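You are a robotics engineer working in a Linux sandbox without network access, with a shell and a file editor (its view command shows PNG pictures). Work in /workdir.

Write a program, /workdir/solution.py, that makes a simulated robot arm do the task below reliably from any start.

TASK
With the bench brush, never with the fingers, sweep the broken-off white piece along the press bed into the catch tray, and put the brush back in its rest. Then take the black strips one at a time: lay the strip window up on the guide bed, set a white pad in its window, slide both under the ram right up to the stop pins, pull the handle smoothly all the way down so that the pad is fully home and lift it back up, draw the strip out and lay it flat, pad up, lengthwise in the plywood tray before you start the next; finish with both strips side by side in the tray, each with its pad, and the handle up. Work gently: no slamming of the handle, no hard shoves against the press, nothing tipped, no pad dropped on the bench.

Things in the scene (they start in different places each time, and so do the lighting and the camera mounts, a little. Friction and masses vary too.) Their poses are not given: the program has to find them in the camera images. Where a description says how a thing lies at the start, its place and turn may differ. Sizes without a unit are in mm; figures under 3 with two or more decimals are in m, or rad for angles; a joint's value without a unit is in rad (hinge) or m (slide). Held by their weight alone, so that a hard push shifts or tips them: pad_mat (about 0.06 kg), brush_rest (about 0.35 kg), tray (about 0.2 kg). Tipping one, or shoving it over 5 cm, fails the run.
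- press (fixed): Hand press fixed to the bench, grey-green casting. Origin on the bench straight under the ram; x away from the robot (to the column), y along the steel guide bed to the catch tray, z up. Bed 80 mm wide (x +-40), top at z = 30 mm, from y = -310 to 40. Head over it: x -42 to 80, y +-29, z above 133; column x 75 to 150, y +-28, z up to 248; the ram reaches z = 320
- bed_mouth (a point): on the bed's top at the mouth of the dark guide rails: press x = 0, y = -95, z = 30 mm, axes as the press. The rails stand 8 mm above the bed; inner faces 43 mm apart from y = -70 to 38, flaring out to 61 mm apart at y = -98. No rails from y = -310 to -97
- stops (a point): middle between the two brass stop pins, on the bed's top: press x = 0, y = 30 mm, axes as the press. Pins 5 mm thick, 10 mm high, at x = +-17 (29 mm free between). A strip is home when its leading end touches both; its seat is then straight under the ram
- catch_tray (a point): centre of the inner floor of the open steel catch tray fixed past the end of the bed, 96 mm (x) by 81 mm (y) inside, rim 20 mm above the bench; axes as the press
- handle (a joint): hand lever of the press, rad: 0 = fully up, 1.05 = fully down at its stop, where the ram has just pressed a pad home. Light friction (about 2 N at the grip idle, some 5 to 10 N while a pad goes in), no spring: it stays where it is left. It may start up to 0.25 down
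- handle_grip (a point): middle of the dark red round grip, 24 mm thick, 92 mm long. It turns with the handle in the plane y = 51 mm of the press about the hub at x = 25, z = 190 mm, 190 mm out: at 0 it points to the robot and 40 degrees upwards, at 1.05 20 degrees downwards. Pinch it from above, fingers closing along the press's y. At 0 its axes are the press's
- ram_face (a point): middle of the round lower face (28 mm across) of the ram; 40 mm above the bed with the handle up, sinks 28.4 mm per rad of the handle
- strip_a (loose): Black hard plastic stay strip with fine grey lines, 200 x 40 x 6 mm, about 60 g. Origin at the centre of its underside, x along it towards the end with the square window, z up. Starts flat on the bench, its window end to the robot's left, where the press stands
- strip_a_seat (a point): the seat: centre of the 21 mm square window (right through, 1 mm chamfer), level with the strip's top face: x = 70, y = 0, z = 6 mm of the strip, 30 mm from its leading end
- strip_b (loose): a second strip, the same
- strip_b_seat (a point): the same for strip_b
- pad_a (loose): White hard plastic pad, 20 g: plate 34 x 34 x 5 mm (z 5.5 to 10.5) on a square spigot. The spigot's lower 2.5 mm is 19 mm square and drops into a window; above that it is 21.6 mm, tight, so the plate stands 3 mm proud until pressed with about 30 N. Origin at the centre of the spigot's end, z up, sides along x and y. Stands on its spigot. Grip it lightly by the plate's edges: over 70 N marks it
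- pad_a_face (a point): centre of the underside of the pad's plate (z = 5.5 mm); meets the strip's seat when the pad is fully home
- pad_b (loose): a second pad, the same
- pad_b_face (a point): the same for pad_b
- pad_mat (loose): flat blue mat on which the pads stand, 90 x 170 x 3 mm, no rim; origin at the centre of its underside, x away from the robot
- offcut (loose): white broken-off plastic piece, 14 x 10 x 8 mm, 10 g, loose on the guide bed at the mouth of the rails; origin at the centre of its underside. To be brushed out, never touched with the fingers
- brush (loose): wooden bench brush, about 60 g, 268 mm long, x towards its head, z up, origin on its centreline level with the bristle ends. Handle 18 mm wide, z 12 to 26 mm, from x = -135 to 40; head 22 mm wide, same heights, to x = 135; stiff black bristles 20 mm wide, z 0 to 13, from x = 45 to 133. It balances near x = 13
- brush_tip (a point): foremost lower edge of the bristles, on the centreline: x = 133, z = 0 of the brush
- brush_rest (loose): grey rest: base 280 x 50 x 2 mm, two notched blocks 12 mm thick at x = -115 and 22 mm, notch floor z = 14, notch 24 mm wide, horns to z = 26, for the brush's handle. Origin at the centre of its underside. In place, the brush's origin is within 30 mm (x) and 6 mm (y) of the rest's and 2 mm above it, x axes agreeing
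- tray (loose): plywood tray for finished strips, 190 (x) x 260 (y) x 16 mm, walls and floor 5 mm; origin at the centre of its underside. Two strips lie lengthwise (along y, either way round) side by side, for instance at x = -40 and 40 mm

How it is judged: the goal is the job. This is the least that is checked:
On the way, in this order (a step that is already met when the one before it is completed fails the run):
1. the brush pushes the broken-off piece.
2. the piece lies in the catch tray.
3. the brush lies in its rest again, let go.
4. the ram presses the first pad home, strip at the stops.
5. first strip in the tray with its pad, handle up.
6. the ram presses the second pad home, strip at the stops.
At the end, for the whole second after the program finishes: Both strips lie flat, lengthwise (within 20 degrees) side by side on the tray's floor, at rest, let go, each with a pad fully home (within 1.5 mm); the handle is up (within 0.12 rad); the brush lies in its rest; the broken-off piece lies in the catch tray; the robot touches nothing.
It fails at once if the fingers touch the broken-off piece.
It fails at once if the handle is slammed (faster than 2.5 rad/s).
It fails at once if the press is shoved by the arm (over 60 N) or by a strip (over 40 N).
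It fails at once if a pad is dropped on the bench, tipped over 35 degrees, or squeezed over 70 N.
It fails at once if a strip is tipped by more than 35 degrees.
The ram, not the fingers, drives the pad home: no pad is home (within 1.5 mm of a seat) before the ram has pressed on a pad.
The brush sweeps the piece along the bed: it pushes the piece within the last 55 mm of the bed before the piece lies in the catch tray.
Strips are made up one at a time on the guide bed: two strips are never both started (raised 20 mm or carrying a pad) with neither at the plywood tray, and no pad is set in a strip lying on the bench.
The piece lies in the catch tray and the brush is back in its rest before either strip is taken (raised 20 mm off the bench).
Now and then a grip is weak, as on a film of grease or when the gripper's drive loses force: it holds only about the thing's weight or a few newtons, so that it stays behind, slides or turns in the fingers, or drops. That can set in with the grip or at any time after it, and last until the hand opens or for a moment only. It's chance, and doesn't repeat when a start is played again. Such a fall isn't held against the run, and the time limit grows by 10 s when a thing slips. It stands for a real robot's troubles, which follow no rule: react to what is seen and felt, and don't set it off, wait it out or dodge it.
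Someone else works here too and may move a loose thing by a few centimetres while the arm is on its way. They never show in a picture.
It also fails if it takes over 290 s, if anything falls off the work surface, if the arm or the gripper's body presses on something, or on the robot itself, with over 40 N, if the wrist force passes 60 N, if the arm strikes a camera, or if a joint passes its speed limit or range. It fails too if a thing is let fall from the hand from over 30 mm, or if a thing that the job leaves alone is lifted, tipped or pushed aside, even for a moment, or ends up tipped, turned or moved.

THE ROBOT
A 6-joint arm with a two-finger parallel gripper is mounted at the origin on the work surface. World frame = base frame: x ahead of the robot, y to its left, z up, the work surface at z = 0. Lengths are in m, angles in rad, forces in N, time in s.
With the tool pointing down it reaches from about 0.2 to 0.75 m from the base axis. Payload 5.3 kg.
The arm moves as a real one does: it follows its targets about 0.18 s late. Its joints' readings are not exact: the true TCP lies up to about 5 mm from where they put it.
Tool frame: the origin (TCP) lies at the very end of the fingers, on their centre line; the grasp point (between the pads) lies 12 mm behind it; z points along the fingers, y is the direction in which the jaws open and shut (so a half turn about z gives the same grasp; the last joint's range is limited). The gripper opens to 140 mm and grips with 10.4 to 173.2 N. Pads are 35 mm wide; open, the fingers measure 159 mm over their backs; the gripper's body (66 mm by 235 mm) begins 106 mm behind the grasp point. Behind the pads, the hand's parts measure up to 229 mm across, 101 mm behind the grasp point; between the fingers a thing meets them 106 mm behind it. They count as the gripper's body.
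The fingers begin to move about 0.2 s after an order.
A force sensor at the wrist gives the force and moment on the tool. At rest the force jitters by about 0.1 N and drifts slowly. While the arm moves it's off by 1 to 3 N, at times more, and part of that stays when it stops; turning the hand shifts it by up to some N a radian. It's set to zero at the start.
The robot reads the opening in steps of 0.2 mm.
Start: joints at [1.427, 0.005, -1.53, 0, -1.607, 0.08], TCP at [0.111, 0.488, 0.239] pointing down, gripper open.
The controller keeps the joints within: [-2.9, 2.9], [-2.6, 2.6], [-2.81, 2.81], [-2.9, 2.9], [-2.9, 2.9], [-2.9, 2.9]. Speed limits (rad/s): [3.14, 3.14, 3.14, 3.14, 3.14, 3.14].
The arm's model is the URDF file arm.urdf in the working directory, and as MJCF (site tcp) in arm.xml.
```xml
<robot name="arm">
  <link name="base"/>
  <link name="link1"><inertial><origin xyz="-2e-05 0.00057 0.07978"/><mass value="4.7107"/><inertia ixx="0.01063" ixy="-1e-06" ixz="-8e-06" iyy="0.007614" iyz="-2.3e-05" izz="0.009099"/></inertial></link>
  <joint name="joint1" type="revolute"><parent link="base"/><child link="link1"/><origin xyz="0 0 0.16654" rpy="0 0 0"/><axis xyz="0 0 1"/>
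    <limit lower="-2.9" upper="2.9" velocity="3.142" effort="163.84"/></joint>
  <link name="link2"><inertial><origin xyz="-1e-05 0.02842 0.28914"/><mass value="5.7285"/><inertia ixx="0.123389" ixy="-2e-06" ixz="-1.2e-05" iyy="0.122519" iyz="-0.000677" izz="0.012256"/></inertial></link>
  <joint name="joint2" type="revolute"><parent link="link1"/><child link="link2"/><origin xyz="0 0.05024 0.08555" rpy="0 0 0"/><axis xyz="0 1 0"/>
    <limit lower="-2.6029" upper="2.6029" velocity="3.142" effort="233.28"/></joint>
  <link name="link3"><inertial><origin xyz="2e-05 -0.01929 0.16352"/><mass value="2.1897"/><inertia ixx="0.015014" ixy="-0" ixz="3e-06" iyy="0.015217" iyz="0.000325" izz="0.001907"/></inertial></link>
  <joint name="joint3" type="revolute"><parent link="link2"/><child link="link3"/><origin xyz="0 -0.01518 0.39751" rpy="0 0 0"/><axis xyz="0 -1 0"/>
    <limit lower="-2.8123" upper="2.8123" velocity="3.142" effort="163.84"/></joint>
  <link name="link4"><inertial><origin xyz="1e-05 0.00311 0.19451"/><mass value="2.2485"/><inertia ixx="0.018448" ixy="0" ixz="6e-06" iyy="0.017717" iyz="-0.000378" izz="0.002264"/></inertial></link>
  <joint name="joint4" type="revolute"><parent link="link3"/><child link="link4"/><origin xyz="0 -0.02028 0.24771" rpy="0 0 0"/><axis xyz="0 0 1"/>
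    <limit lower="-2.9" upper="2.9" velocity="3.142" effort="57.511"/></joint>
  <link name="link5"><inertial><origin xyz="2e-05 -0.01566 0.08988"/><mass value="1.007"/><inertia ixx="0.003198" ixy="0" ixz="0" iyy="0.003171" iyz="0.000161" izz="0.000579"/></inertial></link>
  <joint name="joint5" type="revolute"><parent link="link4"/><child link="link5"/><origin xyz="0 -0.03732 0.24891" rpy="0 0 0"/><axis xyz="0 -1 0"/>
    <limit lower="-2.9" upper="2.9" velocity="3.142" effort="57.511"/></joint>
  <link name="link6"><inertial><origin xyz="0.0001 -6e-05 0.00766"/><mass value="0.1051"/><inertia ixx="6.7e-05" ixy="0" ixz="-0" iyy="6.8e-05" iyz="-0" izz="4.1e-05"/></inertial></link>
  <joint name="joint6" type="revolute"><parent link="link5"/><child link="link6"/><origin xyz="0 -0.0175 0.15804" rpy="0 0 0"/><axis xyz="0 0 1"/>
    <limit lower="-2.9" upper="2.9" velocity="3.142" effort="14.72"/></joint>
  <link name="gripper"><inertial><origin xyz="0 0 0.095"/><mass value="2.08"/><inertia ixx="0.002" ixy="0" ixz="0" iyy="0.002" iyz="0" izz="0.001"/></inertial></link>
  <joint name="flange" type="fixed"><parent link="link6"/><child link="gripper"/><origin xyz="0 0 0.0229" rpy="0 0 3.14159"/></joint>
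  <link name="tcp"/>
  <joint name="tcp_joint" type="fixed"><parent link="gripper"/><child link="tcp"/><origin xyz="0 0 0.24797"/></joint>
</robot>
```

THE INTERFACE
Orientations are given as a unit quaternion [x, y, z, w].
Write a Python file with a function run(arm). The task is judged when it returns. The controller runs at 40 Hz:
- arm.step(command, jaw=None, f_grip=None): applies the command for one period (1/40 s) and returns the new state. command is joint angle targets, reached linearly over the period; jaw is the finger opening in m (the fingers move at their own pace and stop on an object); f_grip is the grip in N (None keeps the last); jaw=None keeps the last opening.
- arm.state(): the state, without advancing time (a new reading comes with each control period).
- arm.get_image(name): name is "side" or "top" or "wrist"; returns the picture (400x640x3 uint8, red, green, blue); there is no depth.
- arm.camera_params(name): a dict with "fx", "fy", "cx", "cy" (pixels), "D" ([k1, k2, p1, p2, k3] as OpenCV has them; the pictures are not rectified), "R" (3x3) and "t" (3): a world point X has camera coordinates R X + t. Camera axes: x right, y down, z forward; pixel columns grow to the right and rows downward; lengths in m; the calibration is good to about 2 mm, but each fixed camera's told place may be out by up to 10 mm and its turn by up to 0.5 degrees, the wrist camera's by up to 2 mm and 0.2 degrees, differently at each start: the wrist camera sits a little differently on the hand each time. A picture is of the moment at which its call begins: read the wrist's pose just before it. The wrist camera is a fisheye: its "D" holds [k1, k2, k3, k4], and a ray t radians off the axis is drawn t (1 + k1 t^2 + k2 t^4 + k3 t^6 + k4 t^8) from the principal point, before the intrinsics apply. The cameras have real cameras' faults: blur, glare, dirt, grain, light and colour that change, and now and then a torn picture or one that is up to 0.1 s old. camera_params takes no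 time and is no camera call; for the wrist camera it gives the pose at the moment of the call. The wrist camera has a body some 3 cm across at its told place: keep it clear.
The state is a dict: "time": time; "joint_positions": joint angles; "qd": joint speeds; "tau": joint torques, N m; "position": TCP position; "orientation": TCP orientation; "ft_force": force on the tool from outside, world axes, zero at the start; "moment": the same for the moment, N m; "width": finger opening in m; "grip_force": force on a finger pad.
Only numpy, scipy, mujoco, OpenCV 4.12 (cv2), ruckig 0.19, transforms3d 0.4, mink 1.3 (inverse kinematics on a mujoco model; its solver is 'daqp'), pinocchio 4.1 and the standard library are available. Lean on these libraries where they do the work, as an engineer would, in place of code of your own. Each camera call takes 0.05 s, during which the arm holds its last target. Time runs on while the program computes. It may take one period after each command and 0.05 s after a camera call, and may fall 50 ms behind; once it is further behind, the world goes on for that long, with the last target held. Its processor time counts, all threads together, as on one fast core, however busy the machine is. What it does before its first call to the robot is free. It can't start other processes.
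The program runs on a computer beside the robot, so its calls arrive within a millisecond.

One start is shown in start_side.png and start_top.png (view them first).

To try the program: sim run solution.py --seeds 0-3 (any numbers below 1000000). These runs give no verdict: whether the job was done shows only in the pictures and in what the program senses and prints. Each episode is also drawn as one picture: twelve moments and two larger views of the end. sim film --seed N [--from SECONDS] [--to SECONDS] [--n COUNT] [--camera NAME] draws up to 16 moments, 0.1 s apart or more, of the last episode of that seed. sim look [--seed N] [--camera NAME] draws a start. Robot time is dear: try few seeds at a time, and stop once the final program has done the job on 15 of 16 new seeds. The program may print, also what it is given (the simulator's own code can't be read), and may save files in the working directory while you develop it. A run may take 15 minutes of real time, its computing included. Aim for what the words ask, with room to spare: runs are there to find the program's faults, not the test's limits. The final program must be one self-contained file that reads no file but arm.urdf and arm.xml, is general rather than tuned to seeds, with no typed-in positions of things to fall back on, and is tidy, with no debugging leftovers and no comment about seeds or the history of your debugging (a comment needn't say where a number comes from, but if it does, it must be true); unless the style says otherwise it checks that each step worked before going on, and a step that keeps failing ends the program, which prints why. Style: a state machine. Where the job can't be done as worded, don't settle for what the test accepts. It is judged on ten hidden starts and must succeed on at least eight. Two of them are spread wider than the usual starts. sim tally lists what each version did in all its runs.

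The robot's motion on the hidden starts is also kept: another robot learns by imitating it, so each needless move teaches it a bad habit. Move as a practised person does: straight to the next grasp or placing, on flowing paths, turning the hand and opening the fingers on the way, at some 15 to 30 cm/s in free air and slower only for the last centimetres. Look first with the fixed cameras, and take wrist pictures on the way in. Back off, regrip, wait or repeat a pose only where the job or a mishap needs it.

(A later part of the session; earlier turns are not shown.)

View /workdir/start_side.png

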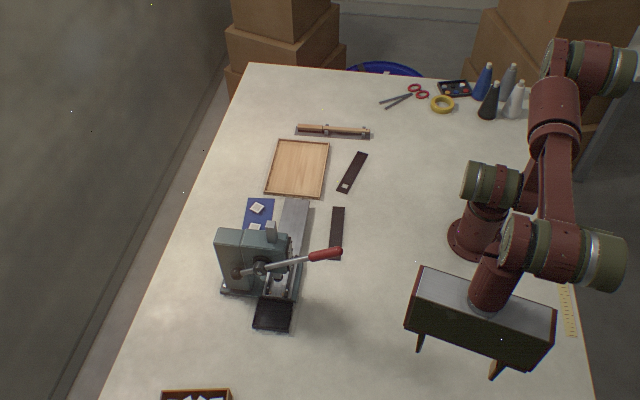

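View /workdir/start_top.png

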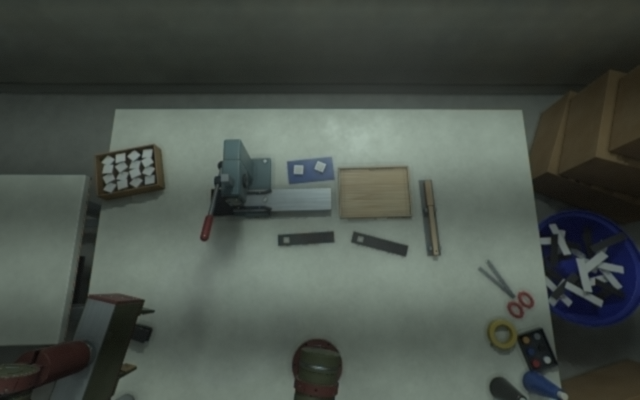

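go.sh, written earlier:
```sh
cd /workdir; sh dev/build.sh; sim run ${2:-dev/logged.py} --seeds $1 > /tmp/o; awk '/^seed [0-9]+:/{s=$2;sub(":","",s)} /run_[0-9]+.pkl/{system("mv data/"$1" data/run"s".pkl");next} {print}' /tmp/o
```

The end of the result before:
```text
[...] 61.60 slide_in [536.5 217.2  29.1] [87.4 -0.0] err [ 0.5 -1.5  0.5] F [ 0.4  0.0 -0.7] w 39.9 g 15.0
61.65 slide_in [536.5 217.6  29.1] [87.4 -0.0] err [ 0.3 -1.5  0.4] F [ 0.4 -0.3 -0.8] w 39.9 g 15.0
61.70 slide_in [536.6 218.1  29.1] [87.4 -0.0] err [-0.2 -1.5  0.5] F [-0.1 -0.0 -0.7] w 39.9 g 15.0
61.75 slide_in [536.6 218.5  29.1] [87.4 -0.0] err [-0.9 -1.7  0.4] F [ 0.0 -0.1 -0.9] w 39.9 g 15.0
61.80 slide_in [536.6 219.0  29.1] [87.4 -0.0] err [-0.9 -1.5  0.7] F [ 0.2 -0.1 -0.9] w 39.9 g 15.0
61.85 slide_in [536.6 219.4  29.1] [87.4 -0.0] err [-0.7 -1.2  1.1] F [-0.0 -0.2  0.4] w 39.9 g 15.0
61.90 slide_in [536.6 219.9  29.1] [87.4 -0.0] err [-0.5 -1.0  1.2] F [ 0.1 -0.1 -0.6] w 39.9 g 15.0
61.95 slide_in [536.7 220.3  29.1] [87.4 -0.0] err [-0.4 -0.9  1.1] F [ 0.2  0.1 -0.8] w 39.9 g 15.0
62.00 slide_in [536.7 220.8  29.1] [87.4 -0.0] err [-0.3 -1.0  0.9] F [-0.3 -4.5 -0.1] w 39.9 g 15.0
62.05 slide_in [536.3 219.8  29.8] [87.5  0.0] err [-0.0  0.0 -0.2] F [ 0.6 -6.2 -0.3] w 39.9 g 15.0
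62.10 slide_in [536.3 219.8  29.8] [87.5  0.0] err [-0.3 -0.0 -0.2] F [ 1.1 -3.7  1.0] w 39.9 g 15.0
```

```bash
cd /workdir && cat > /tmp/g.py <<'EOF'
import sys,pickle,numpy as np;sys.path.insert(0,'/workdir/dev')
from log import U
for s in range(1,24):
    L=U(open(f'/workdir/data/run{s}.pkl','rb')).load(); T=L['ticks']; out=[]
    g=[(float(l.split()[0]),l.split()[-1]) for l in L['lines'] if 'gripy' in l]
    for l in L['lines']:
        if '== pull_handle' in l:
            t=float(l.split()[0]); k=[x for x in T if t-.3<x[0]<t+.2]
            F=np.array([x[4] for x in k]); y=[x[3][1]*1e3 for x in k]
            out.append('%s F%5.1f dy%5.1f'%([v for tt,v in g if t-4<tt<t],F[np.argmax(np.abs(F[:,1])),1],y[-1]-y[0]))
    print(s,' | '.join(out))
EOF
python /tmp/g.py
```

```text
1 [] F-15.2 dy -1.8 | [] F -7.0 dy -0.5
2 ['4.1', '-4.3', '-0.1'] F-11.4 dy -0.7 | ['0.0'] F -5.4 dy -0.1
3 ['-0.4'] F -3.6 dy  0.0 | ['-0.2'] F -5.9 dy -0.8
4 ['6.6', '-5.2', '0.1'] F-10.7 dy -1.3 | ['6.7', '-5.0', '0.1'] F -2.9 dy -0.5
5 ['-0.3'] F-12.8 dy -1.0 | ['-0.0'] F -3.3 dy  0.2
6 ['-0.4'] F  8.9 dy  1.1 | ['None', '-1.4'] F 22.3 dy  1.5
7 ['8.2', '-5.6', '-2.3'] F-10.1 dy  0.3 | ['0.4'] F -6.6 dy -0.3
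8 ['-0.5'] F  2.1 dy -0.2 | ['-0.1'] F  3.5 dy -0.2
9 ['0.1'] F-22.4 dy -0.9 | ['0.1'] F-13.3 dy -0.8
10 ['0.5'] F-25.7 dy -1.1 | ['0.5'] F-16.0 dy -0.7
11 ['-0.2'] F  2.5 dy  0.3 | ['0.1'] F -4.1 dy -0.4
12 ['2.6', '-2.6', '-0.0'] F -4.6 dy -0.4 | ['-0.4'] F -1.2 dy  0.1
13 ['0.3'] F -6.7 dy -0.6 | ['0.3'] F-11.7 dy -0.6
14 ['-0.6'] F  6.5 dy  0.6 | ['-0.3'] F -1.8 dy -0.2
15 
16 
17 
18 ['-0.3'] F -1.4 dy  0.1
19 ['-0.6'] F -4.0 dy  0.5 | ['None', 'None', 'None', 'None', 'None', 'None', 'None', '-1.2'] F-25.8 dy -1.3
20 
21 ['-0.1'] F -4.5 dy -0.0 | ['0.0'] F -4.8 dy -0.1
22 ['-0.2'] F -4.3 dy -0.5 | ['0.1'] F -5.8 dy -0.7
23 ['-0.4'] F -4.1 dy  0.4 | ['1.6'] F-23.4 dy -2.4
```

```bash
cd /workdir && cat > /tmp/e.py <<'EOF'
import sys;sys.path.insert(0,'/workdir/dev');from ed import edit
edit('p3_job.py',
"            self.lever = self.lever @ frame(y=offset or 0.0)\n",
"""            if offset is not None and abs(offset) > 2.5 * MM:      # for less, the press's pose is the better guide
                self.lever = self.lever @ frame(y=offset)
""")
EOF
python /tmp/e.py; sh dev/go.sh 20,24,25,26; python dev/sum.py 20 24 25 26
```

```text
seed 20: ran (77.97 s, 0.47 s of it while the program computed)
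  peaks (forces smoothed over 0.04 s; joint_speed as a share of its limit): {'wrist_N': 23.87, 'joint_speed': 0.49}; upsets: ['strip_a was moved 26 mm at 3.0 s']
  printed:
    76.5 Done: the bed is swept and both strips lie in the tray with their pads pressed home.
seed 24: ran (78.33 s, 0.5 s of it while the program computed)
  peaks (forces smoothed over 0.04 s; joint_speed as a share of its limit): {'wrist_N': 23.42, 'joint_speed': 0.49}; upsets: ['strip_a was moved 35 mm at 3.1 s']
  printed:
    76.8 Done: the bed is swept and both strips lie in the tray with their pads pressed home.
seed 25: ran (77.16 s, 0.51 s of it while the program computed)
  peaks (forces smoothed over 0.04 s; joint_speed as a share of its limit): {'wrist_N': 24.9, 'joint_speed': 0.47}
  printed:
    75.6 Done: the bed is swept and both strips lie in the tray with their pads pressed home.
seed 26: ran (37.68 s, 0.4 s of it while the program computed)
  peaks (forces smoothed over 0.04 s; joint_speed as a share of its limit): {'wrist_N': 9.82, 'joint_speed': 0.41}
  printed:
    26.1 set_pad: the pad has slid up in the fingers; trying again.
    32.1 set_pad: the pad has slid down in the fingers; trying again.
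    34.1 set_pad: the pad has slid down in the fingers; trying again.
    36.3 Stopped: set_pad keeps failing: the pad has slid down in the fingers.
seed 20 drawn, picture: /workdir/pics/film_64_20.png
seed 24 drawn, picture: /workdir/pics/film_64_24.png
seed 25 drawn, picture: /workdir/pics/film_64_25.png
seed 26 drawn, picture: /workdir/pics/film_64_26.png
4 run
--20: 76s views 55 fix 0.3 -0.5 0.3 floor -1.80 -1.82 | high 0.05 -0.08 -0.40 -0.06 -0.07 -0.60 -0.07 0.00
    home 0.0 -70.1 30.8 -0.1 -70.5 30.9 | handle 0.039 0.020 0.020 0.031 | swing True 1.021 dy 0.0 False 0.025 dy 0.0 True 1.009 dy 0.0 False 0.006 dy 0.0
    piece [ -1. -88.] [ -1. -88.] spots 0.29 NONE BRUSH pressfail 
    F return_brush 10 take_strip 12 pull_handle 20 lift_handle 26
    weak ['35.3:take_handle:8']
--24: 77s views 55 fix 1.8 1.1 -0.8 floor -1.84 -1.78 | high 0.04 -0.19 -1.99 -0.08 -0.01 -0.32 -0.05 -0.02
    home 0.2 -70.2 31.0 -0.1 -69.8 30.9 | handle 0.054 0.020 0.020 0.030 | swing True 1.022 dy 0.0 False 0.029 dy 0.0 True 1.023 dy 0.0 False 0.025 dy 0.0
    piece [ -3. -79.] [ -4. -79.] spots 0.63 NONE  pressfail 
    F return_brush 11 take_strip 13 lay_strip 8 pull_handle 19 lift_handle 27 stow 8
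    weak ['19.6:lay_strip:8', '60.5:slide_in:9']
--25: 76s views 57 fix -0.5 0.9 -0.5 floor -1.84 -1.81 | high 0.04 -0.17 -0.52 -0.08 -0.03 -0.62 -0.09 -0.03
    home -0.1 -70.5 30.8 0.0 -70.0 30.9 | handle 0.146 0.015 0.017 0.009 | swing True 1.026 dy 0.0 False 0.033 dy 0.0 True 1.022 dy 0.0 False 0.031 dy 0.0
    piece [ -3. -84.] [ -4. -84.] spots 0.63 NONE  pressfail 
    F return_brush 11 take_strip 12 take_handle 15 pull_handle 20 lift_handle 27 stow 9
--26: 36s views 29 fix -1.3 0.2 0.0 floor -1.85 | high 0.05 -0.16 -0.52 -1.33 0.64 3.47 -0.01 3.45 0.06 1.30
    home  | handle  | swing 
    piece [  2. -71.] [  2. -71.] spots 0.54 NONE TRAY pressfail 
    F return_brush 10 take_strip 10 recover 10
```

```bash
cd /workdir && python dev/log.py 26 | awk '$1>19'; python dev/tk.py 26 22.6 26.2 4; python dev/tk.py 26 29.5 36.3 4
```

```text
 19.50   view 19 ()
 19.50     grip None (0.6 0.0 -1.7 y0.00 p-0.04) [('(0.2 -0.1 0.0 y0.00 p-0.45)', '1.00')]
 20.02   view 20 ()
 20.02     grip None (1.1 0.0 -1.7 y0.00 p-0.04) [('(0.5 -0.1 0.0 y0.00 p-0.58)', '0.85')]
 20.38   view 21 ()
 20.38     grip None (1.3 0.0 -1.7 y0.00 p-0.04) [('(0.2 -0.1 0.0 y0.00 p-0.45)', '0.90')]
 21.32     feel True (515.0 94.1 29.3 y90.80 p0.04) err [ 0.1 -0. ]
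 21.32     high -0.52
 21.60   view 22 ()
 21.60     find STRIP ('(514.9 94.5 28.2 y90.65 p-0.00)', 's0.96 v0.69 sc0.13')
 21.60 == take_pad
 22.75   view 23 ()
 22.75     find MAT ('(663.2 108.8 -1.8 y-0.40 p-0.00)', 's0.80 v0.34 sc0.22')
 22.75     find PAD ('(657.0 156.3 1.2 y5.82 p-0.00)', 's1.00 v1.00 sc0.61')
 23.75     held (-0.2 0.0 -3.7 y0.00 p-0.03) w 33.7
 23.75 == bring_pad
 25.00   view 24 ()
 25.00     nose True (514.0 164.4 28.2 y90.80 p-0.00) (-0.3 0.5 0.0 y-0.02 p-0.00) 1.00
 25.00 == set_pad
 26.12     feel True (513.9 164.2 34.0 y90.81 p0.02) err [-0.1  0.2]
 26.12     high -1.33
 26.12 ** set_pad: the pad has slid up in the fingers; trying again.
 26.12 == recover
 26.27     feel True (514.0 164.2 34.0 y90.81 p0.02) err [0.1 0. ]
 27.82   view 25 ()
 27.82     find TRAY NONE ['0.11/0.05', '0.11/0.05', '0.09/0.05', '0.09/0.05']
 27.82     find MAT ('(660.6 106.0 -1.8 y-0.76 p-0.00)', 's1.00 v0.86 sc0.57')
 27.82     find PAD ('(510.7 164.1 34.2 y92.24 p-0.00)', 's1.00 v1.00 sc0.56')
 27.82     find PAD ('(510.7 164.1 34.2 y92.25 p-0.00)', 's1.00 v1.00 sc0.55')
 27.82     find PAD ('(510.7 164.1 34.2 y92.29 p-0.00)', 's1.00 v1.00 sc0.55')
 27.82 == take_pad
 28.55   view 26 ()
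 28.55     find PAD ('(510.1 163.8 34.2 y91.99 p-0.00)', 's1.00 v1.00 sc0.39')
 29.50     feel False (510.0 164.1 38.9 y92.05 p0.04) err [-0.1  0.3]
 29.88     held (0.4 0.0 -4.1 y0.00 p-0.04) w 33.7
 29.88   view 27 ()
 29.88 == bring_pad
 30.12   view 28 ()
 30.12     nose True (514.0 164.4 28.2 y90.80 p-0.00) (-0.6 2.5 0.0 y0.13 p-0.00) 1.00
 30.12 == gauge_pad
 31.05     feel True (514.5 158.0 38.9 y90.82 p0.01) err [ 0.4 -0.2]
 31.05     high 0.64
 31.30 == set_pad
 31.82     feel True (515.2 164.4 39.9 y90.81 p0.00) err [1.2 0.8]
 31.82     high 3.47
 32.10 ** set_pad: the pad has slid down in the fingers; trying again.
 32.10 == gauge_pad
 33.00     feel True (514.0 157.6 38.9 y90.78 p0.06) err [-0.1 -0.5]
 33.00     high -0.01
 33.25 == set_pad
 33.80     feel True (515.4 164.5 39.9 y90.82 p-0.01) err [1.4 1. ]
 33.80     high 3.45
 34.08 ** set_pad: the pad has slid down in the fingers; trying again.
 34.08 == gauge_pad
 34.98     feel True (514.2 157.0 39.0 y90.80 p0.14) err [ 0.2 -1.2]
 34.98     high 0.06
 35.23 == set_pad
 36.00     feel True (513.1 164.5 37.8 y90.78 p-0.04) err [-0.9  1. ]
 36.00     high 1.30
 36.27 ** Stopped: set_pad keeps failing: the pad has slid down in the fingers.
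22.60 take_pad [647.0 149.0  79.3] [95.1  0.0] err [-13.4  -4.5   6.0] F [1.2 1.4 0.3] w 49.9 g 0.0
22.70 take_pad [655.2 152.4  70.1] [95.3  0.0] err [-6.4 -1.2 10.1] F [2.3 1.1 0.6] w 49.9 g 0.0
22.85 take_pad [656.7 153.2  55.0] [95.4  0.0] err [-1.2  1.2 10.6] F [-1.1  0.2 -0.7] w 49.9 g 0.0
22.95 take_pad [656.9 155.4  42.8] [95.7  0.0] err [ 1.2  0.4 12.7] F [ 0.6 -0.5  0.7] w 49.9 g 0.0
23.05 take_pad [657.0 156.3  31.1] [95.8  0.0] err [ 0.6  1.2 10.7] F [ 0.1 -0.1 -0.2] w 49.9 g 0.0
23.15 take_pad [657.0 156.3  21.1] [95.8  0.0] err [-0.4  1.7  8.2] F [-0.1  0.6 -0.7] w 49.9 g 0.0
23.25 take_pad [657.0 156.3  11.4] [95.8  0.0] err [-0.7  1.7  7.3] F [-0.2  0.1 -0.1] w 49.9 g 0.0
23.35 take_pad [657.0 156.3   5.9] [95.8  0.0] err [-0.9  1.6  3.6] F [-0.3 -0.3 -1.2] w 49.9 g 0.0
23.45 take_pad [657.0 156.3   5.4] [95.8  0.0] err [-1.1  1.6 -0.4] F [-0.0  0.2 -1.1] w 49.9 g 0.0
23.55 take_pad [657.0 156.3   5.4] [95.8  0.0] err [-0.5  1.6 -0.7] F [-0.0  0.6 -0.4] w 49.9 g 0.0
23.65 take_pad [657.0 156.3   5.4] [95.8  0.0] err [-0.1  0.5 -0.6] F [0.2 0.0 0.0] w 37.9 g 0.0
23.75 take_pad [657.0 156.3   5.4] [95.8  0.0] err [-0.0  0.2 -0.5] F [ 0.1  0.1 -0.2] w 33.7 g 20.0
23.85 bring_pa [657.0 156.3   6.5] [95.8  0.0] err [-0.1  0.2 -1.7] F [ 0.1  0.1 -0.1] w 33.7 g 20.0
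23.95 bring_pa [657.0 156.3  14.2] [95.8  0.0] err [-0.5  0.0 -9.1] F [ 0.4  0.4 -3.3] w 33.7 g 20.0
24.05 bring_pa [657.0 156.3  28.1] [95.8  0.0] err [ -2.2  -0.5 -14.7] F [-0.4 -0.1 -1.9] w 33.7 g 20.0
24.15 bring_pa [655.8 156.4  41.5] [95.8  0.0] err [  0.2  -0.2 -12.4] F [ 0.6  0.4 -0.5] w 33.7 g 20.0
24.25 bring_pa [648.1 156.8  48.1] [95.5  0.0] err [ 7.0 -1.6 -5.0] F [-0.8 -1.6 -0.8] w 33.7 g 20.0
24.35 bring_pa [631.5 157.8  48.8] [94.9  0.0] err [16.4 -2.8  2.2] F [ 3.4 -0.3  2.5] w 33.7 g 20.0
24.45 bring_pa [608.5 159.1  48.8] [94.1  0.0] err [20.2 -3.7  2.6] F [ 0.8 -0.4 -0.2] w 33.7 g 20.0
24.55 bring_pa [584.5 160.5  48.8] [93.3  0.0] err [21.7 -3.5  2.4] F [ 0.0  0.2 -0.3] w 33.7 g 20.0
24.65 bring_pa [560.6 161.9  48.8] [92.4  0.0] err [22.0 -3.3  2.5] F [ 0.1 -0.6 -0.1] w 33.7 g 20.0
24.75 bring_pa [537.9 163.2  48.4] [91.6  0.0] err [20.9 -3.0  3.0] F [-1.1 -0.6 -0.3] w 33.7 g 20.0
24.85 bring_pa [521.9 163.7  45.4] [91.1  0.0] err [15.7 -2.3  5.0] F [-1.7  0.6 -0.2] w 33.7 g 20.0
24.95 bring_pa [514.9 164.0  44.3] [90.8  0.0] err [ 8.3 -2.1  3.7] F [-2.0 -0.2 -0.6] w 33.7 g 20.0
25.10 set_pad [514.0 164.0  44.1] [90.8  0.0] err [ 2.3 -1.2  2.0] F [-0.3 -0.0 -0.3] w 33.7 g 20.0
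25.20 set_pad [514.0 164.0  41.1] [90.8  0.0] err [ 1.2 -0.8  3.1] F [-0.5  0.3 -0.6] w 33.7 g 20.0
25.30 set_pad [514.0 164.0  39.3] [90.8  0.0] err [ 1.4 -0.7  3.1] F [0.2 0.2 0.0] w 33.7 g 20.0
25.40 set_pad [514.0 164.0  38.6] [90.8  0.0] err [ 0.8 -0.9  1.4] F [ 0.0  0.1 -0.4] w 33.7 g 20.0
25.50 set_pad [514.0 164.0  37.9] [90.8  0.0] err [ 0.2 -1.0  0.3] F [-0.2 -0.4 -0.5] w 33.7 g 20.0
25.60 set_pad [514.0 164.0  37.2] [90.8  0.0] err [-0.1 -0.0  0.2] F [ 0.1 -0.5  0.8] w 33.7 g 20.0
25.70 set_pad [514.0 164.0  36.5] [90.8  0.0] err [-0.1  0.2  0.4] F [-0.4  0.1  1.1] w 33.7 g 20.0
25.80 set_pad [514.0 164.0  35.8] [90.8  0.0] err [-0.1  0.2  0.5] F [-0.4  0.1  1.1] w 33.7 g 20.0
25.90 set_pad [514.0 164.0  35.1] [90.8  0.0] err [-0.1  0.2  0.4] F [-0.3  0.3  1.0] w 33.7 g 20.0
26.00 set_pad [514.0 164.0  34.4] [90.8  0.0] err [-0.1  0.2  0.4] F [-0.3  0.3  1.1] w 33.7 g 20.0
26.10 set_pad [514.0 164.0  33.7] [90.8  0.0] err [-0.1  0.2  0.4] F [-0.3  0.1  1.2] w 33.7 g 20.0
26.20 recover [513.9 164.2  33.6] [90.8  0.0] err [0.0 0.0 0.4] F [-1.1 -0.2  5.6] w 33.9 g 13.0
29.50 take_pad [510.1 163.8  38.4] [92.0  0.0] err [-0.1  0.3  0.5] F [-0.1  0.1 -0.5] w 49.9 g 0.0
29.60 take_pad [510.1 163.8  38.4] [92.0  0.0] err [ 0.0 -0.2 -0.0] F [-0.0 -0.2 -0.3] w 49.9 g 0.0
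29.70 take_pad [510.1 163.8  38.4] [92.0  0.0] err [ 0.2 -0.4 -0.1] F [ 0.1 -0.1 -0.1] w 49.9 g 0.0
29.80 take_pad [510.1 163.8  38.4] [92.0  0.0] err [ 0.2 -0.4 -0.0] F [-0.3 -0.1  0.0] w 33.7 g 20.4
29.95 bring_pa [510.2 163.8  38.4] [91.9  0.0] err [ 0.0 -0.4 -0.1] F [-0.0 -0.0 -0.1] w 33.7 g 20.0
30.05 bring_pa [512.5 163.7  39.2] [91.2  0.0] err [-2.2 -0.7 -1.3] F [-1.3  4.0  6.4] w 33.7 g 20.0
30.20 gauge_pa [514.0 163.5  44.4] [90.8  0.0] err [-0.1 -1.6 -3.5] F [ 0.5  0.1 -0.3] w 33.7 g 20.0
30.30 gauge_pa [514.0 161.6  44.1] [90.8  0.0] err [ 0.2  0.1 -0.6] F [0.1 0.8 1.2] w 33.7 g 20.0
30.40 gauge_pa [514.1 158.5  43.4] [90.8  0.0] err [0.5 1.6 0.0] F [-0.3  0.1 -1.2] w 33.7 g 20.0
30.50 gauge_pa [514.1 158.1  42.4] [90.8  0.0] err [1.0 0.2 1.2] F [ 0.6 -0.3  0.7] w 33.7 g 20.0
30.60 gauge_pa [514.1 158.1  41.4] [90.8  0.0] err [-1.2 -0.8  0.3] F [-1.3 -0.6 -0.1] w 33.7 g 20.0
30.70 gauge_pa [514.1 158.1  40.4] [90.8  0.0] err [-0.7 -0.7 -0.1] F [-0.1 -0.2 -0.6] w 33.7 g 20.0
30.80 gauge_pa [514.1 158.1  39.4] [90.8  0.0] err [ 0.1 -0.3  0.6] F [-0.1 -0.0 -0.1] w 33.7 g 20.0
30.90 gauge_pa [514.1 158.1  38.4] [90.8  0.0] err [ 0.4 -0.2  1.3] F [-0.5 -0.0 -0.2] w 33.7 g 20.0
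31.00 gauge_pa [514.1 158.1  37.4] [90.8  0.0] err [ 0.4 -0.2  1.8] F [-0.5 -0.0  0.1] w 33.7 g 20.0
31.10 gauge_pa [514.5 158.0  39.1] [90.8  0.0] err [ 0.1  0.0 -0.2] F [-1.4 -0.9  3.0] w 33.7 g 20.0
31.20 gauge_pa [514.5 158.0  41.2] [90.8  0.0] err [ 0.0  0.0 -2.3] F [-1.5 -1.0  3.1] w 33.7 g 20.0
31.30 gauge_pa [514.5 158.0  41.9] [90.8  0.0] err [-0.5 -0.2 -1.9] F [-0.1  0.3 -0.5] w 33.7 g 20.0
31.40 set_pad [514.4 159.1  41.5] [90.8  0.0] err [-0.1 -1.2  0.1] F [-0.2 -0.0  0.2] w 33.7 g 20.0
31.50 set_pad [514.1 162.6  40.8] [90.8  0.0] err [ 0.7 -3.4  1.5] F [-0.3 -0.2 -0.4] w 33.7 g 20.0
31.60 set_pad [514.0 163.5  40.1] [90.8  0.0] err [ 0.2 -1.4  2.2] F [0.2 0.3 0.2] w 33.7 g 20.0
31.70 set_pad [514.0 163.5  39.4] [90.8  0.0] err [0.1 0.1 1.7] F [-0.1  0.1 -0.5] w 33.7 g 20.0
31.80 set_pad [514.0 163.5  38.7] [90.8  0.0] err [1.1 0.8 1.4] F [-0.8 -0.3  1.8] w 33.7 g 20.0
31.90 set_pad [515.2 164.4  40.4] [90.8  0.0] err [-0.2 -0.1 -1.2] F [-0.0  0.1 -0.6] w 33.7 g 20.0
32.00 set_pad [515.2 164.4  42.9] [90.8  0.0] err [-0.1  0.0 -3.5] F [ 0.7  0.8 -0.9] w 33.7 g 20.0
32.10 set_pad [515.2 164.4  43.4] [90.8  0.0] err [-0.7 -0.2 -2.3] F [-0.3  0.0 -0.4] w 33.7 g 20.0
32.20 gauge_pa [515.0 163.3  43.8] [90.8  0.0] err [-0.5  0.8 -1.3] F [ 0.3  0.4 -0.4] w 33.7 g 20.0
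32.30 gauge_pa [514.3 159.6  44.7] [90.8  0.0] err [ 0.7  3.6 -0.2] F [-0.1  0.6 -0.4] w 33.7 g 20.0
32.40 gauge_pa [514.1 158.1  44.3] [90.8  0.0] err [1.7 2.3 1.9] F [ 0.3 -0.0  0.1] w 33.7 g 20.0
32.50 gauge_pa [514.1 158.1  43.3] [90.8  0.0] err [-0.4 -0.2  1.1] F [-0.3 -0.5 -0.4] w 33.7 g 20.0
32.60 gauge_pa [514.1 158.1  42.3] [90.8  0.0] err [-1.6 -1.1  0.5] F [-1.1 -0.4 -0.7] w 33.7 g 20.0
32.70 gauge_pa [514.1 158.1  41.3] [90.8  0.0] err [ 0.5 -0.3  1.4] F [ 0.1  0.1 -0.3] w 33.7 g 20.0
32.80 gauge_pa [514.1 158.1  40.3] [90.8  0.0] err [1.3 0.0 2.3] F [0.2 0.3 0.1] w 33.7 g 20.0
32.90 gauge_pa [514.1 158.1  39.3] [90.8  0.0] err [ 0.5 -0.3  1.3] F [-0.3  0.1 -0.4] w 33.7 g 20.0
33.00 gauge_pa [514.1 158.1  38.3] [90.8  0.0] err [-0.1 -0.5  0.6] F [-0.3 -0.6  4.5] w 33.7 g 20.0
33.10 gauge_pa [514.0 157.6  40.0] [90.8  0.1] err [ 0.1  0.0 -1.1] F [-0.1 -1.0  5.2] w 33.7 g 20.0
33.20 gauge_pa [514.0 157.6  41.9] [90.8  0.1] err [ 0.1  0.1 -3.0] F [ 0.2 -0.6  0.9] w 33.7 g 20.0
33.30 set_pad [514.0 157.8  41.8] [90.8  0.1] err [-1.0 -0.5 -1.3] F [-0.5 -0.2 -0.2] w 33.7 g 20.0
33.40 set_pad [514.0 160.6  41.1] [90.8  0.1] err [-0.1 -2.7  0.9] F [ 0.8 -0.8 -0.6] w 33.7 g 20.0
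33.50 set_pad [514.0 163.4  40.4] [90.8  0.0] err [ 0.4 -2.4  2.7] F [-0.2  0.1  0.0] w 33.7 g 20.0
33.60 set_pad [514.0 163.5  39.7] [90.8  0.0] err [-0.2 -0.4  2.9] F [-0.2  0.2 -0.0] w 33.7 g 20.0
33.70 set_pad [514.0 163.5  39.0] [90.8  0.0] err [0.8 0.8 1.9] F [ 0.2  0.5 -0.4] w 33.7 g 20.0
33.80 set_pad [514.0 163.5  38.3] [90.8  0.0] err [1.4 1.0 1.6] F [-0.5 -0.3  3.7] w 33.7 g 20.0
33.90 set_pad [515.4 164.5  40.9] [90.8 -0.0] err [-0.4 -0.2 -2.1] F [-0.1 -0.3 -1.4] w 33.7 g 20.0
34.00 set_pad [515.4 164.5  43.2] [90.8 -0.0] err [-0.6  0.4 -3.4] F [ 0.1  0.5 -1.1] w 33.7 g 20.0
34.10 gauge_pa [515.4 164.5  43.4] [90.8 -0.0] err [-1.2  0.7 -1.7] F [ 0.1  0.1 -0.2] w 33.7 g 20.0
34.20 gauge_pa [515.0 162.6  44.1] [90.8  0.0] err [-0.7  2.7 -1.3] F [-0.3  0.2 -1.2] w 33.7 g 20.0
34.30 gauge_pa [514.2 159.0  44.7] [90.8  0.0] err [1.1 4.8 0.3] F [-0.3  0.5 -0.1] w 33.7 g 20.0
34.40 gauge_pa [514.1 158.1  44.1] [90.8  0.0] err [0.9 2.6 1.7] F [ 0.2 -0.1  0.1] w 33.7 g 20.0
34.50 gauge_pa [514.1 158.1  43.1] [90.8  0.0] err [-1.1 -0.7  0.7] F [ 0.3 -0.2 -0.9] w 33.7 g 20.0
34.60 gauge_pa [514.1 158.1  42.1] [90.8  0.0] err [-0.9 -1.6  0.8] F [-0.4 -0.1 -0.6] w 33.7 g 20.0
34.70 gauge_pa [514.1 158.1  41.1] [90.8  0.0] err [ 1.0 -0.8  1.7] F [ 0.2  0.2 -0.2] w 33.7 g 20.0
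34.80 gauge_pa [514.1 158.1  40.1] [90.8  0.0] err [ 1.6 -0.6  2.4] F [0.8 0.0 0.4] w 33.7 g 20.0
34.90 gauge_pa [514.1 158.1  39.1] [90.8  0.0] err [ 0.5 -1.0  1.2] F [-0.1  0.1 -0.4] w 33.7 g 20.0
35.00 gauge_pa [514.2 157.0  39.0] [90.8  0.1] err [ 0.1  0.0 -0.1] F [-0.7 -1.0  6.6] w 33.7 g 20.0
35.10 gauge_pa [514.2 157.0  40.6] [90.8  0.1] err [ 0.1  0.1 -1.7] F [-0.3 -1.2  5.9] w 33.7 g 20.0
35.20 gauge_pa [514.2 157.0  42.0] [90.8  0.1] err [-0.0  0.1 -2.8] F [ 0.2  0.4 -1.0] w 33.7 g 20.0
35.30 set_pad [514.2 157.4  42.0] [90.8  0.1] err [-0.8 -0.8 -0.8] F [-0.8 -0.4 -0.2] w 33.7 g 20.0
35.40 set_pad [514.1 161.1  41.7] [90.8  0.1] err [ 0.2 -3.5  1.3] F [ 0.3 -0.7 -0.5] w 33.7 g 20.0
35.50 set_pad [514.0 163.5  41.0] [90.8  0.0] err [ 0.5 -2.7  2.8] F [ 0.3 -0.2  0.4] w 33.7 g 20.0
35.60 set_pad [514.0 163.5  40.3] [90.8  0.0] err [-0.5  0.2  2.9] F [-0.8  0.2 -0.2] w 33.7 g 20.0
35.70 set_pad [514.0 163.5  39.6] [90.8  0.0] err [1.0 1.8 2.0] F [ 0.3  0.2 -0.4] w 33.7 g 20.0
35.80 set_pad [514.0 163.5  38.9] [90.8  0.0] err [1.1 1.8 1.3] F [0.6 0.1 0.4] w 33.7 g 20.0
35.90 set_pad [514.0 163.5  38.2] [90.8  0.0] err [-0.4  1.2  0.4] F [0.0 0.1 0.3] w 33.7 g 20.0
36.00 set_pad [514.0 163.5  37.5] [90.8  0.0] err [-0.9  1.0  0.3] F [-0.9 -0.3  2.7] w 33.7 g 20.0
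36.10 set_pad [513.1 164.5  38.8] [90.8 -0.0] err [-0.1 -0.1 -1.4] F [-0.8 -0.7  6.4] w 33.7 g 20.0
36.20 set_pad [513.1 164.5  41.1] [90.8 -0.0] err [-0.0 -0.0 -3.4] F [-1.3 -0.4  0.8] w 33.7 g 20.0
```

```bash
cd /workdir && python dev/tk.py 26 23.7 26.6 1 | cut -c1-200 | sed -n '1,6p;70,200p'; cat > /tmp/z.py <<'EOF'
import sys,numpy as np,cv2;sys.path.insert(0,'/workdir/dev')
from log import load
L=load(26);ims=[]
for i in (24,25,26,27,28):
    im=L['views'][i]['img'];im=(255*np.clip(im/np.percentile(im,99),0,1)**.75).astype(np.uint8)
    ims.append(cv2.resize(im[120:280,270:390],None,fx=4,fy=4,interpolation=cv2.INTER_CUBIC))
cv2.imwrite('/workdir/pics/a.png',np.hstack(ims)[...,::-1])
EOF
python /tmp/z.py; sim film --seed 26 --from 25 --to 36 --n 12 --camera wrist
```

View /workdir/pics/a.png

```text
23.70 take_pad [657.0 156.3   5.4] [95.8  0.0] err [-0.0  0.2 -0.6] F [ 0.2 -0.1 -0.3] w 33.7 g 20.0
23.73 take_pad [657.0 156.3   5.4] [95.8  0.0] err [-0.0  0.2 -0.5] F [-0.1 -0.1 -0.0] w 33.7 g 20.0
23.75 take_pad [657.0 156.3   5.4] [95.8  0.0] err [-0.0  0.2 -0.5] F [ 0.1  0.1 -0.2] w 33.7 g 20.0
23.77 bring_pa [657.0 156.3   5.4] [95.8  0.0] err [-0.0  0.2 -0.6] F [ 0.0 -0.1 -0.5] w 33.7 g 20.0
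23.80 bring_pa [657.0 156.3   5.5] [95.8  0.0] err [-0.0  0.2 -0.7] F [ 0.0  0.1 -0.2] w 33.7 g 20.0
23.82 bring_pa [657.0 156.3   5.8] [95.8  0.0] err [-0.0  0.2 -1.1] F [ 0.0  0.0 -0.3] w 33.7 g 20.0
25.48 set_pad [514.0 164.0  38.1] [90.8  0.0] err [ 0.3 -1.1  0.5] F [-0.0 -0.6 -0.5] w 33.7 g 20.0
25.50 set_pad [514.0 164.0  37.9] [90.8  0.0] err [ 0.2 -1.0  0.3] F [-0.2 -0.4 -0.5] w 33.7 g 20.0
25.52 set_pad [514.0 164.0  37.7] [90.8  0.0] err [ 0.1 -0.7  0.1] F [-0.0 -0.4 -0.6] w 33.7 g 20.0
25.55 set_pad [514.0 164.0  37.6] [90.8  0.0] err [-0.0 -0.5  0.1] F [ 0.4 -0.7  0.6] w 33.7 g 20.0
25.57 set_pad [514.0 164.0  37.4] [90.8  0.0] err [-0.1 -0.3  0.1] F [ 0.1 -0.4  0.6] w 33.7 g 20.0
25.60 set_pad [514.0 164.0  37.2] [90.8  0.0] err [-0.1 -0.0  0.2] F [ 0.1 -0.5  0.8] w 33.7 g 20.0
25.62 set_pad [514.0 164.0  37.0] [90.8  0.0] err [-0.1  0.1  0.3] F [ 0.0 -0.4  0.7] w 33.7 g 20.0
25.65 set_pad [514.0 164.0  36.9] [90.8  0.0] err [-0.1  0.1  0.4] F [ 0.1 -0.4  0.7] w 33.7 g 20.0
25.68 set_pad [514.0 164.0  36.7] [90.8  0.0] err [-0.1  0.1  0.4] F [-0.1  0.0  1.1] w 33.7 g 20.0
25.70 set_pad [514.0 164.0  36.5] [90.8  0.0] err [-0.1  0.2  0.4] F [-0.4  0.1  1.1] w 33.7 g 20.0
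25.73 set_pad [514.0 164.0  36.3] [90.8  0.0] err [-0.1  0.2  0.5] F [-0.4  0.1  1.3] w 33.7 g 20.0
25.75 set_pad [514.0 164.0  36.2] [90.8  0.0] err [-0.1  0.2  0.5] F [-0.3  0.2  1.2] w 33.7 g 20.0
25.77 set_pad [514.0 164.0  36.0] [90.8  0.0] err [-0.1  0.2  0.5] F [-0.4  0.1  1.3] w 33.7 g 20.0
25.80 set_pad [514.0 164.0  35.8] [90.8  0.0] err [-0.1  0.2  0.5] F [-0.4  0.1  1.1] w 33.7 g 20.0
25.82 set_pad [514.0 164.0  35.6] [90.8  0.0] err [-0.1  0.2  0.5] F [-0.2  0.3  1.3] w 33.7 g 20.0
25.85 set_pad [514.0 164.0  35.5] [90.8  0.0] err [-0.1  0.2  0.4] F [-0.2  0.4  1.2] w 33.7 g 20.0
25.88 set_pad [514.0 164.0  35.3] [90.8  0.0] err [-0.1  0.2  0.4] F [-0.3  0.2  1.1] w 33.7 g 20.0
25.90 set_pad [514.0 164.0  35.1] [90.8  0.0] err [-0.1  0.2  0.4] F [-0.3  0.3  1.0] w 33.7 g 20.0
25.93 set_pad [514.0 164.0  34.9] [90.8  0.0] err [-0.1  0.2  0.4] F [-0.3  0.4  1.3] w 33.7 g 20.0
25.95 set_pad [514.0 164.0  34.8] [90.8  0.0] err [-0.1  0.2  0.4] F [-0.2  0.5  1.2] w 33.7 g 20.0
25.98 set_pad [514.0 164.0  34.6] [90.8  0.0] err [-0.1  0.2  0.4] F [-0.4  0.3  1.1] w 33.7 g 20.0
26.00 set_pad [514.0 164.0  34.4] [90.8  0.0] err [-0.1  0.2  0.4] F [-0.3  0.3  1.1] w 33.7 g 20.0
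26.02 set_pad [514.0 164.0  34.2] [90.8  0.0] err [-0.1  0.1  0.4] F [-0.3  0.4  1.4] w 33.7 g 20.0
26.05 set_pad [514.0 164.0  34.1] [90.8  0.0] err [-0.1  0.1  0.4] F [-0.4  0.4  1.1] w 33.7 g 20.0
26.07 set_pad [514.0 164.0  33.9] [90.8  0.0] err [-0.1  0.1  0.4] F [-0.3  0.1  1.3] w 33.7 g 20.0
26.10 set_pad [514.0 164.0  33.7] [90.8  0.0] err [-0.1  0.2  0.4] F [-0.3  0.1  1.2] w 33.7 g 20.0
26.12 set_pad [514.0 164.0  33.5] [90.8  0.0] err [-0.1  0.2  0.5] F [-0.7  0.0  4.0] w 33.7 g 21.6
26.15 recover [513.9 164.2  34.0] [90.8  0.0] err [0.1 0.0 0.0] F [-0.8 -0.1  5.8] w 33.9 g 13.1
26.18 recover [513.9 164.2  33.9] [90.8  0.0] err [0.1 0.0 0.1] F [-1.0 -0.3  5.7] w 33.9 g 13.0
26.20 recover [513.9 164.2  33.6] [90.8  0.0] err [0.0 0.0 0.4] F [-1.1 -0.2  5.6] w 33.9 g 13.0
26.23 recover [513.9 164.2  33.2] [90.8  0.0] err [0.1 0.0 0.8] F [-1.0 -0.2  5.6] w 33.9 g 13.0
26.25 recover [513.9 164.2  32.8] [90.8  0.0] err [ 0.1 -0.0  1.2] F [-1.1 -0.2  5.8] w 33.9 g 13.0
26.27 recover [513.9 164.2  32.5] [90.8  0.0] err [0.1 0.0 1.6] F [-1.0 -0.3  5.7] w 33.9 g 13.0
26.30 recover [514.0 164.2  34.0] [90.8  0.0] err [ 0.0 -0.0 -0.0] F [-1.6 -0.4  9.3] w 33.9 g 14.3
26.32 recover [514.0 164.2  34.0] [90.8  0.0] err [ 0.0 -0.1 -0.1] F [-2.0 -0.3  9.3] w 33.9 g 14.1
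26.35 recover [514.0 164.2  34.0] [90.8  0.0] err [ 0.0 -0.0 -0.1] F [-2.0 -0.3  9.7] w 33.9 g 14.2
26.38 recover [514.0 164.2  34.0] [90.8  0.0] err [ 0.0 -0.0 -0.1] F [-2.1 -0.5  9.7] w 33.9 g 14.1
26.40 recover [514.0 164.2  34.0] [90.8  0.0] err [ 0.0 -0.0 -0.1] F [-2.1 -0.4  9.6] w 33.9 g 14.1
26.43 recover [514.0 164.2  34.0] [90.8  0.0] err [ 0.0 -0.0 -0.1] F [-2.1 -0.4  9.7] w 33.9 g 14.1
26.45 recover [514.0 164.2  34.0] [90.8  0.0] err [ 0.0 -0.0 -0.1] F [-2.1 -0.4  9.7] w 33.9 g 14.1
26.48 recover [514.0 164.2  34.0] [90.8  0.0] err [ 0.0 -0.0 -0.1] F [-2.1 -0.4  9.7] w 33.9 g 14.1
26.50 recover [514.0 164.2  34.0] [90.8  0.0] err [ 0.1  0.0 -0.1] F [ 5.3 -0.3  5.3] w 36.1 g 2.3
26.52 recover [514.0 164.2  34.0] [90.8  0.0] err [ 0.1 -0.0 -0.1] F [2.7 0.4 2.9] w 40.3 g 1.5
26.55 recover [514.0 164.2  34.0] [90.8  0.0] err [-0.1 -0.0 -0.2] F [-0.8 -0.6  0.3] w 44.2 g 0.0
26.57 recover [514.0 164.2  34.2] [90.8  0.0] err [-0.2  0.2 -0.4] F [-0.1 -0.5  0.0] w 46.6 g 0.0
26.60 recover [514.0 164.2  34.5] [90.8  0.0] err [-0.2  0.4 -0.7] F [0.5 0.4 0.2] w 48.0 g 0.0
picture: /workdir/pics/part_0_26.png
```

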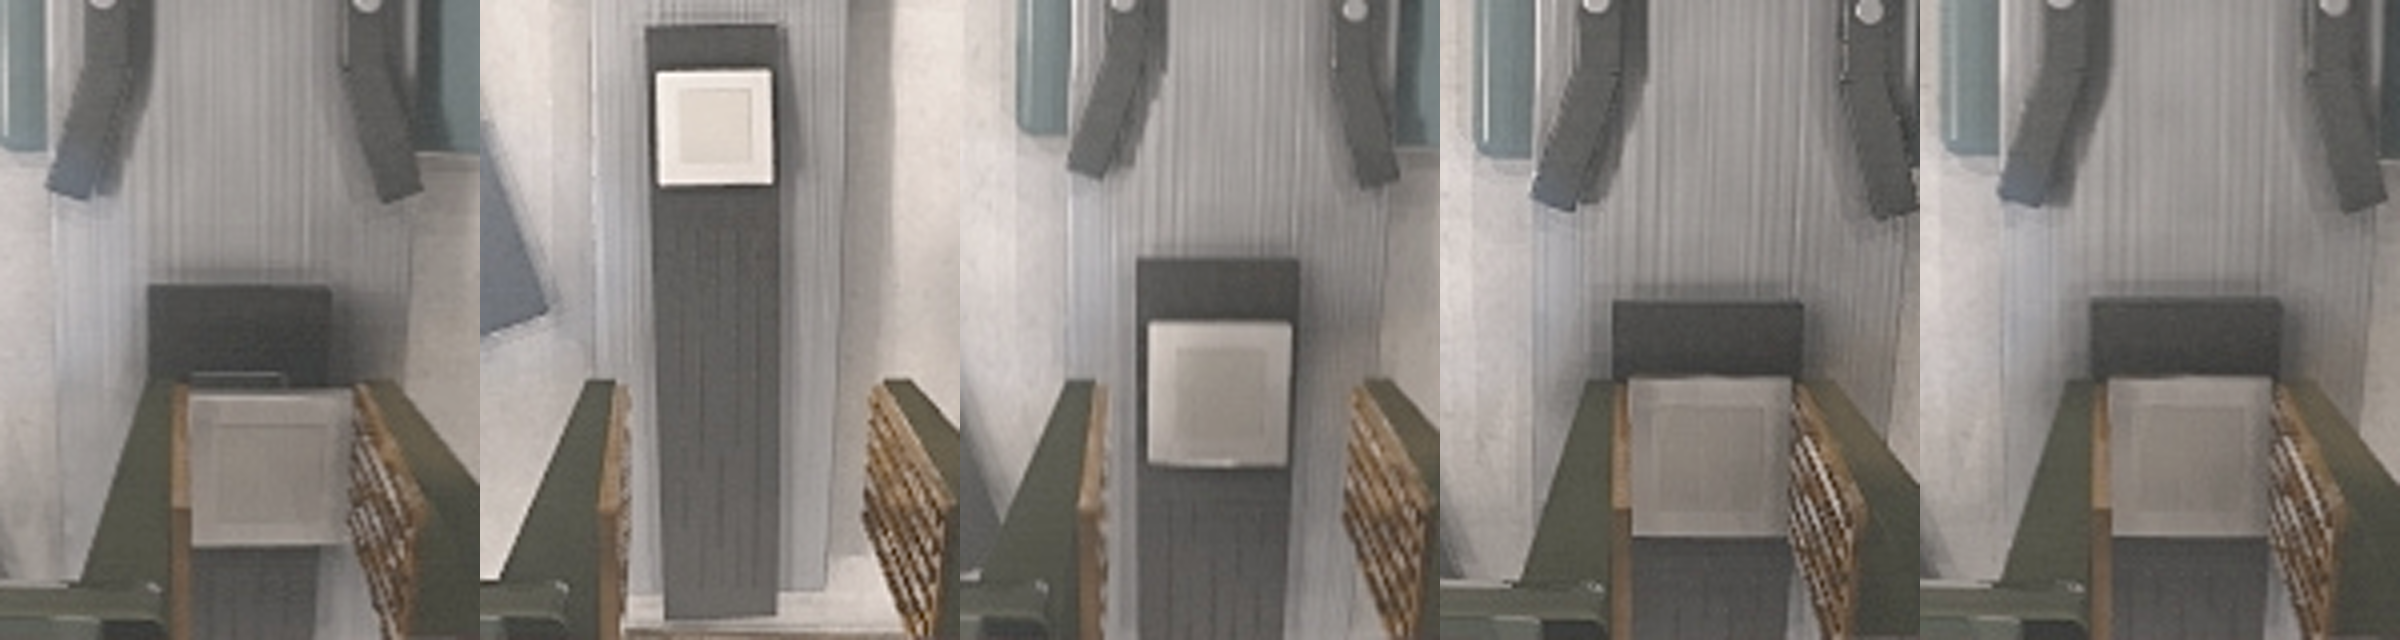

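```bash
cd /workdir && cat > dev/seat.py <<'EOF'
import sys,re,numpy as np,cv2;sys.path[:0]=['/workdir/dev','/workdir']
from log import load
from solution import *
def mk(r):
    v=View(r['img'],dict(fx=r['focal'][0],fy=r['focal'][1],cx=r['centre'][0],cy=r['centre'][1],D=r['D'],R=r['to_camera'][:3,:3],t=r['to_camera'][:3,3]),True); v.clear=r['clear'].copy(); return v
for s in sys.argv[1:]:
    L=load(s); out=[]
    for r in L['views']:
        p=[f[1][0] for f in r['fits'] if f[0]=='PAD']
        if (r['state']=='set_pad' or (s=='26' and 27<r['t']<29)) and p:
            v=mk(r); g=level(p[-1],.0317)
            pad=v.fit(PAD,g,(2*MM,2*MM,0,.1,0,0)); nose=v.fit(STRIP_NOSE,level(pad.pose,.0282)@frame(.015),(3*MM,3*MM,0,.01,0,0),(6,4,2))
            d=between(nose.pose@frame(-.015),pad.pose)
            out.append('(%.1f %.1f %.1f) %.2f %.2f'%(*d[:2,3]*1e3,np.degrees(heading(d)),pad.support,nose.support))
    print(s,' | '.join(out),'   NOSE',[re.findall(r'\) \((\S+ \S+)',l)[0] for l in L['lines'] if 'nose' in l])
EOF
python dev/seat.py 2 3 4 5 6 7 8 9 10 11 12 13 14 18 19 20 21 22 23 24 25 26
```

```text
Traceback (most recent call last):
  File "/workdir/dev/seat.py", line 15, in <module>
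    print(s,' | '.join(out),'   NOSE',[re.findall(r'\) \((\S+ \S+)',l)[0] for l in L['lines'] if 'nose' in l])
                                       ~~~~~~~~~~~~~~~~~~~~~~~~~~~~~~~^^^
IndexError: list index out of range
```

```bash
cd /workdir && sed -i "s/,l)\[0\] for/,l) for/" dev/seat.py; python dev/seat.py 2 3 4 5 6 7 8 9 10 11 12 13 14 18 19 20 21 22 23 24 25 26
```

```text
2 (-6.2 3.2 0.0) 0.00 0.33 | (2.1 -5.6 -0.0) 0.00 1.00 | (1.5 -1.0 -0.1) 0.93 0.96 | (0.0 -3.7 -0.0) 0.00 0.11 | (-0.1 -0.9 -0.1) 0.00 0.71 | (1.3 -0.9 -0.0) 0.95 0.84    NOSE [[], [], [], []]
3 (0.2 -1.0 -0.2) 0.00 0.77 | (0.1 -0.8 -0.2) 0.75 1.00 | (0.1 -0.6 -0.1) 0.75 1.00 | (-0.0 -0.6 -0.2) 0.75 0.97 | (0.6 -0.1 0.0) 0.00 0.97 | (1.8 -0.7 -0.0) 0.72 0.98 | (-3.5 -2.2 0.0) 0.00 0.14 | (-2.2 -5.4 0.2) 0.00 1.00 | (1.6 -0.3 0.1) 0.98 1.00    NOSE [[], [], [], [], [], [], [], []]
4 (-0.2 -1.4 -0.1) 0.00 0.78 | (-0.8 -1.1 0.1) 1.00 1.00 | (-1.9 -5.4 0.0) 0.00 1.00 | (1.1 -0.1 0.2) 1.00 0.94    NOSE [[], [], [], []]
5 (1.1 -1.3 0.1) 0.00 0.70 | (1.0 -0.7 0.1) 1.00 0.84 | (-1.5 -4.8 -0.1) 0.00 0.92 | (1.2 -0.3 -0.0) 1.00 1.00    NOSE [[], [], [], []]
6 (0.5 -5.2 0.1) 0.00 1.00 | (0.3 1.0 0.1) 0.98 1.00 | (-0.9 -2.7 0.1) 0.00 1.00 | (-1.0 0.9 0.0) 0.77 0.94    NOSE [['-0.7 0.6'], ['-0.7 0.4']]
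7 (-0.5 -4.1 -0.1) 0.00 1.00 | (-0.9 0.2 0.2) 0.85 0.82 | (1.1 4.4 0.0) 0.00 0.20 | (-2.1 -3.9 0.1) 0.00 1.00 | (-1.5 -0.4 -0.1) 0.75 0.83    NOSE [['-0.7 0.5'], ['-0.1 0.9']]
8 (-2.3 3.5 -0.1) 0.00 0.94 | (1.9 0.0 -0.0) 0.93 0.87 | (-2.5 -4.6 0.1) 0.00 0.97 | (1.2 -0.3 0.1) 0.93 1.00    NOSE [[], [], [], []]
9 (1.6 -4.8 0.0) 0.00 0.88 | (-0.3 -0.3 -0.0) 1.00 1.00 | (-1.2 -5.1 0.1) 0.00 1.00 | (-3.6 -0.6 0.1) 0.00 1.00 | (-2.7 -0.5 0.1) 0.00 1.00 | (1.0 -0.2 0.1) 1.00 1.00    NOSE [['-0.9 0.4'], ['-0.9 1.5']]
10 (-1.6 0.4 0.0) 0.00 0.47 | (-0.4 -0.3 -0.1) 1.00 0.88 | (-0.2 -1.0 -0.0) 0.00 0.78 | (-2.7 -2.9 -0.0) 0.00 0.81 | (-4.2 0.8 0.1) 0.00 0.85 | (-0.7 -0.4 0.1) 1.00 0.82    NOSE [['0.8 1.2'], ['-0.1 0.8']]
11 (1.8 0.9 0.1) 0.98 0.94 | (1.3 -0.1 0.1) 1.00 0.94    NOSE [['-1.2 -0.3'], ['-1.2 0.5']]
12 (1.5 0.1 -0.2) 0.75 1.00 | (-1.3 -0.6 -0.1) 1.00 0.92    NOSE [['-0.8 0.4'], ['-1.0 0.8'], ['-0.4 0.9']]
13 (1.7 -0.2 0.0) 1.00 1.00 | (1.7 0.1 -0.1) 1.00 1.00    NOSE [['-1.5 0.5'], ['-1.7 0.7']]
14 (0.5 -0.7 -0.1) 0.91 0.94 | (0.8 -0.2 -0.0) 0.77 0.92    NOSE [['-1.0 0.6'], ['-1.5 0.9']]
18 (0.6 -0.3 0.1) 0.75 1.00    NOSE [['-0.7 0.5'], ['-0.5 0.4']]
19 (-2.4 -0.2 -0.2) 0.75 1.00    NOSE [['-0.9 0.5']]
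20 (0.9 0.1 0.0) 0.86 0.97 | (1.9 0.0 -0.0) 0.89 1.00    NOSE [['-1.4 0.3'], ['-1.1 0.3']]
21 (-0.8 -0.2 -0.2) 0.77 0.78 | (-0.6 -0.6 -0.1) 1.00 0.79    NOSE [['-0.0 0.6'], ['-0.2 3.3']]
22 (0.1 -0.7 -0.0) 1.00 0.81 | (-1.2 -0.6 -0.0) 0.93 0.81    NOSE [['0.2 2.9'], ['-0.1 0.8']]
23 (1.1 0.1 -0.2) 0.84 1.00 | (2.2 -0.4 -0.2) 0.80 1.00    NOSE [['-1.1 0.7'], ['-0.7 1.0']]
24 (1.7 -0.3 -0.2) 1.00 1.00 | (1.6 -0.5 -0.1) 1.00 1.00    NOSE [['-1.5 0.8'], ['-1.7 1.0']]
25 (0.2 -0.0 -0.1) 0.91 0.86 | (0.4 -0.3 0.0) 0.93 1.00    NOSE [['-1.3 0.7'], ['-1.0 0.7']]
26 (-1.0 0.1 -0.0) 1.00 1.00 | (-1.2 -0.1 -0.0) 0.89 1.00    NOSE [['-0.3 0.5'], ['-0.6 2.5']]
```

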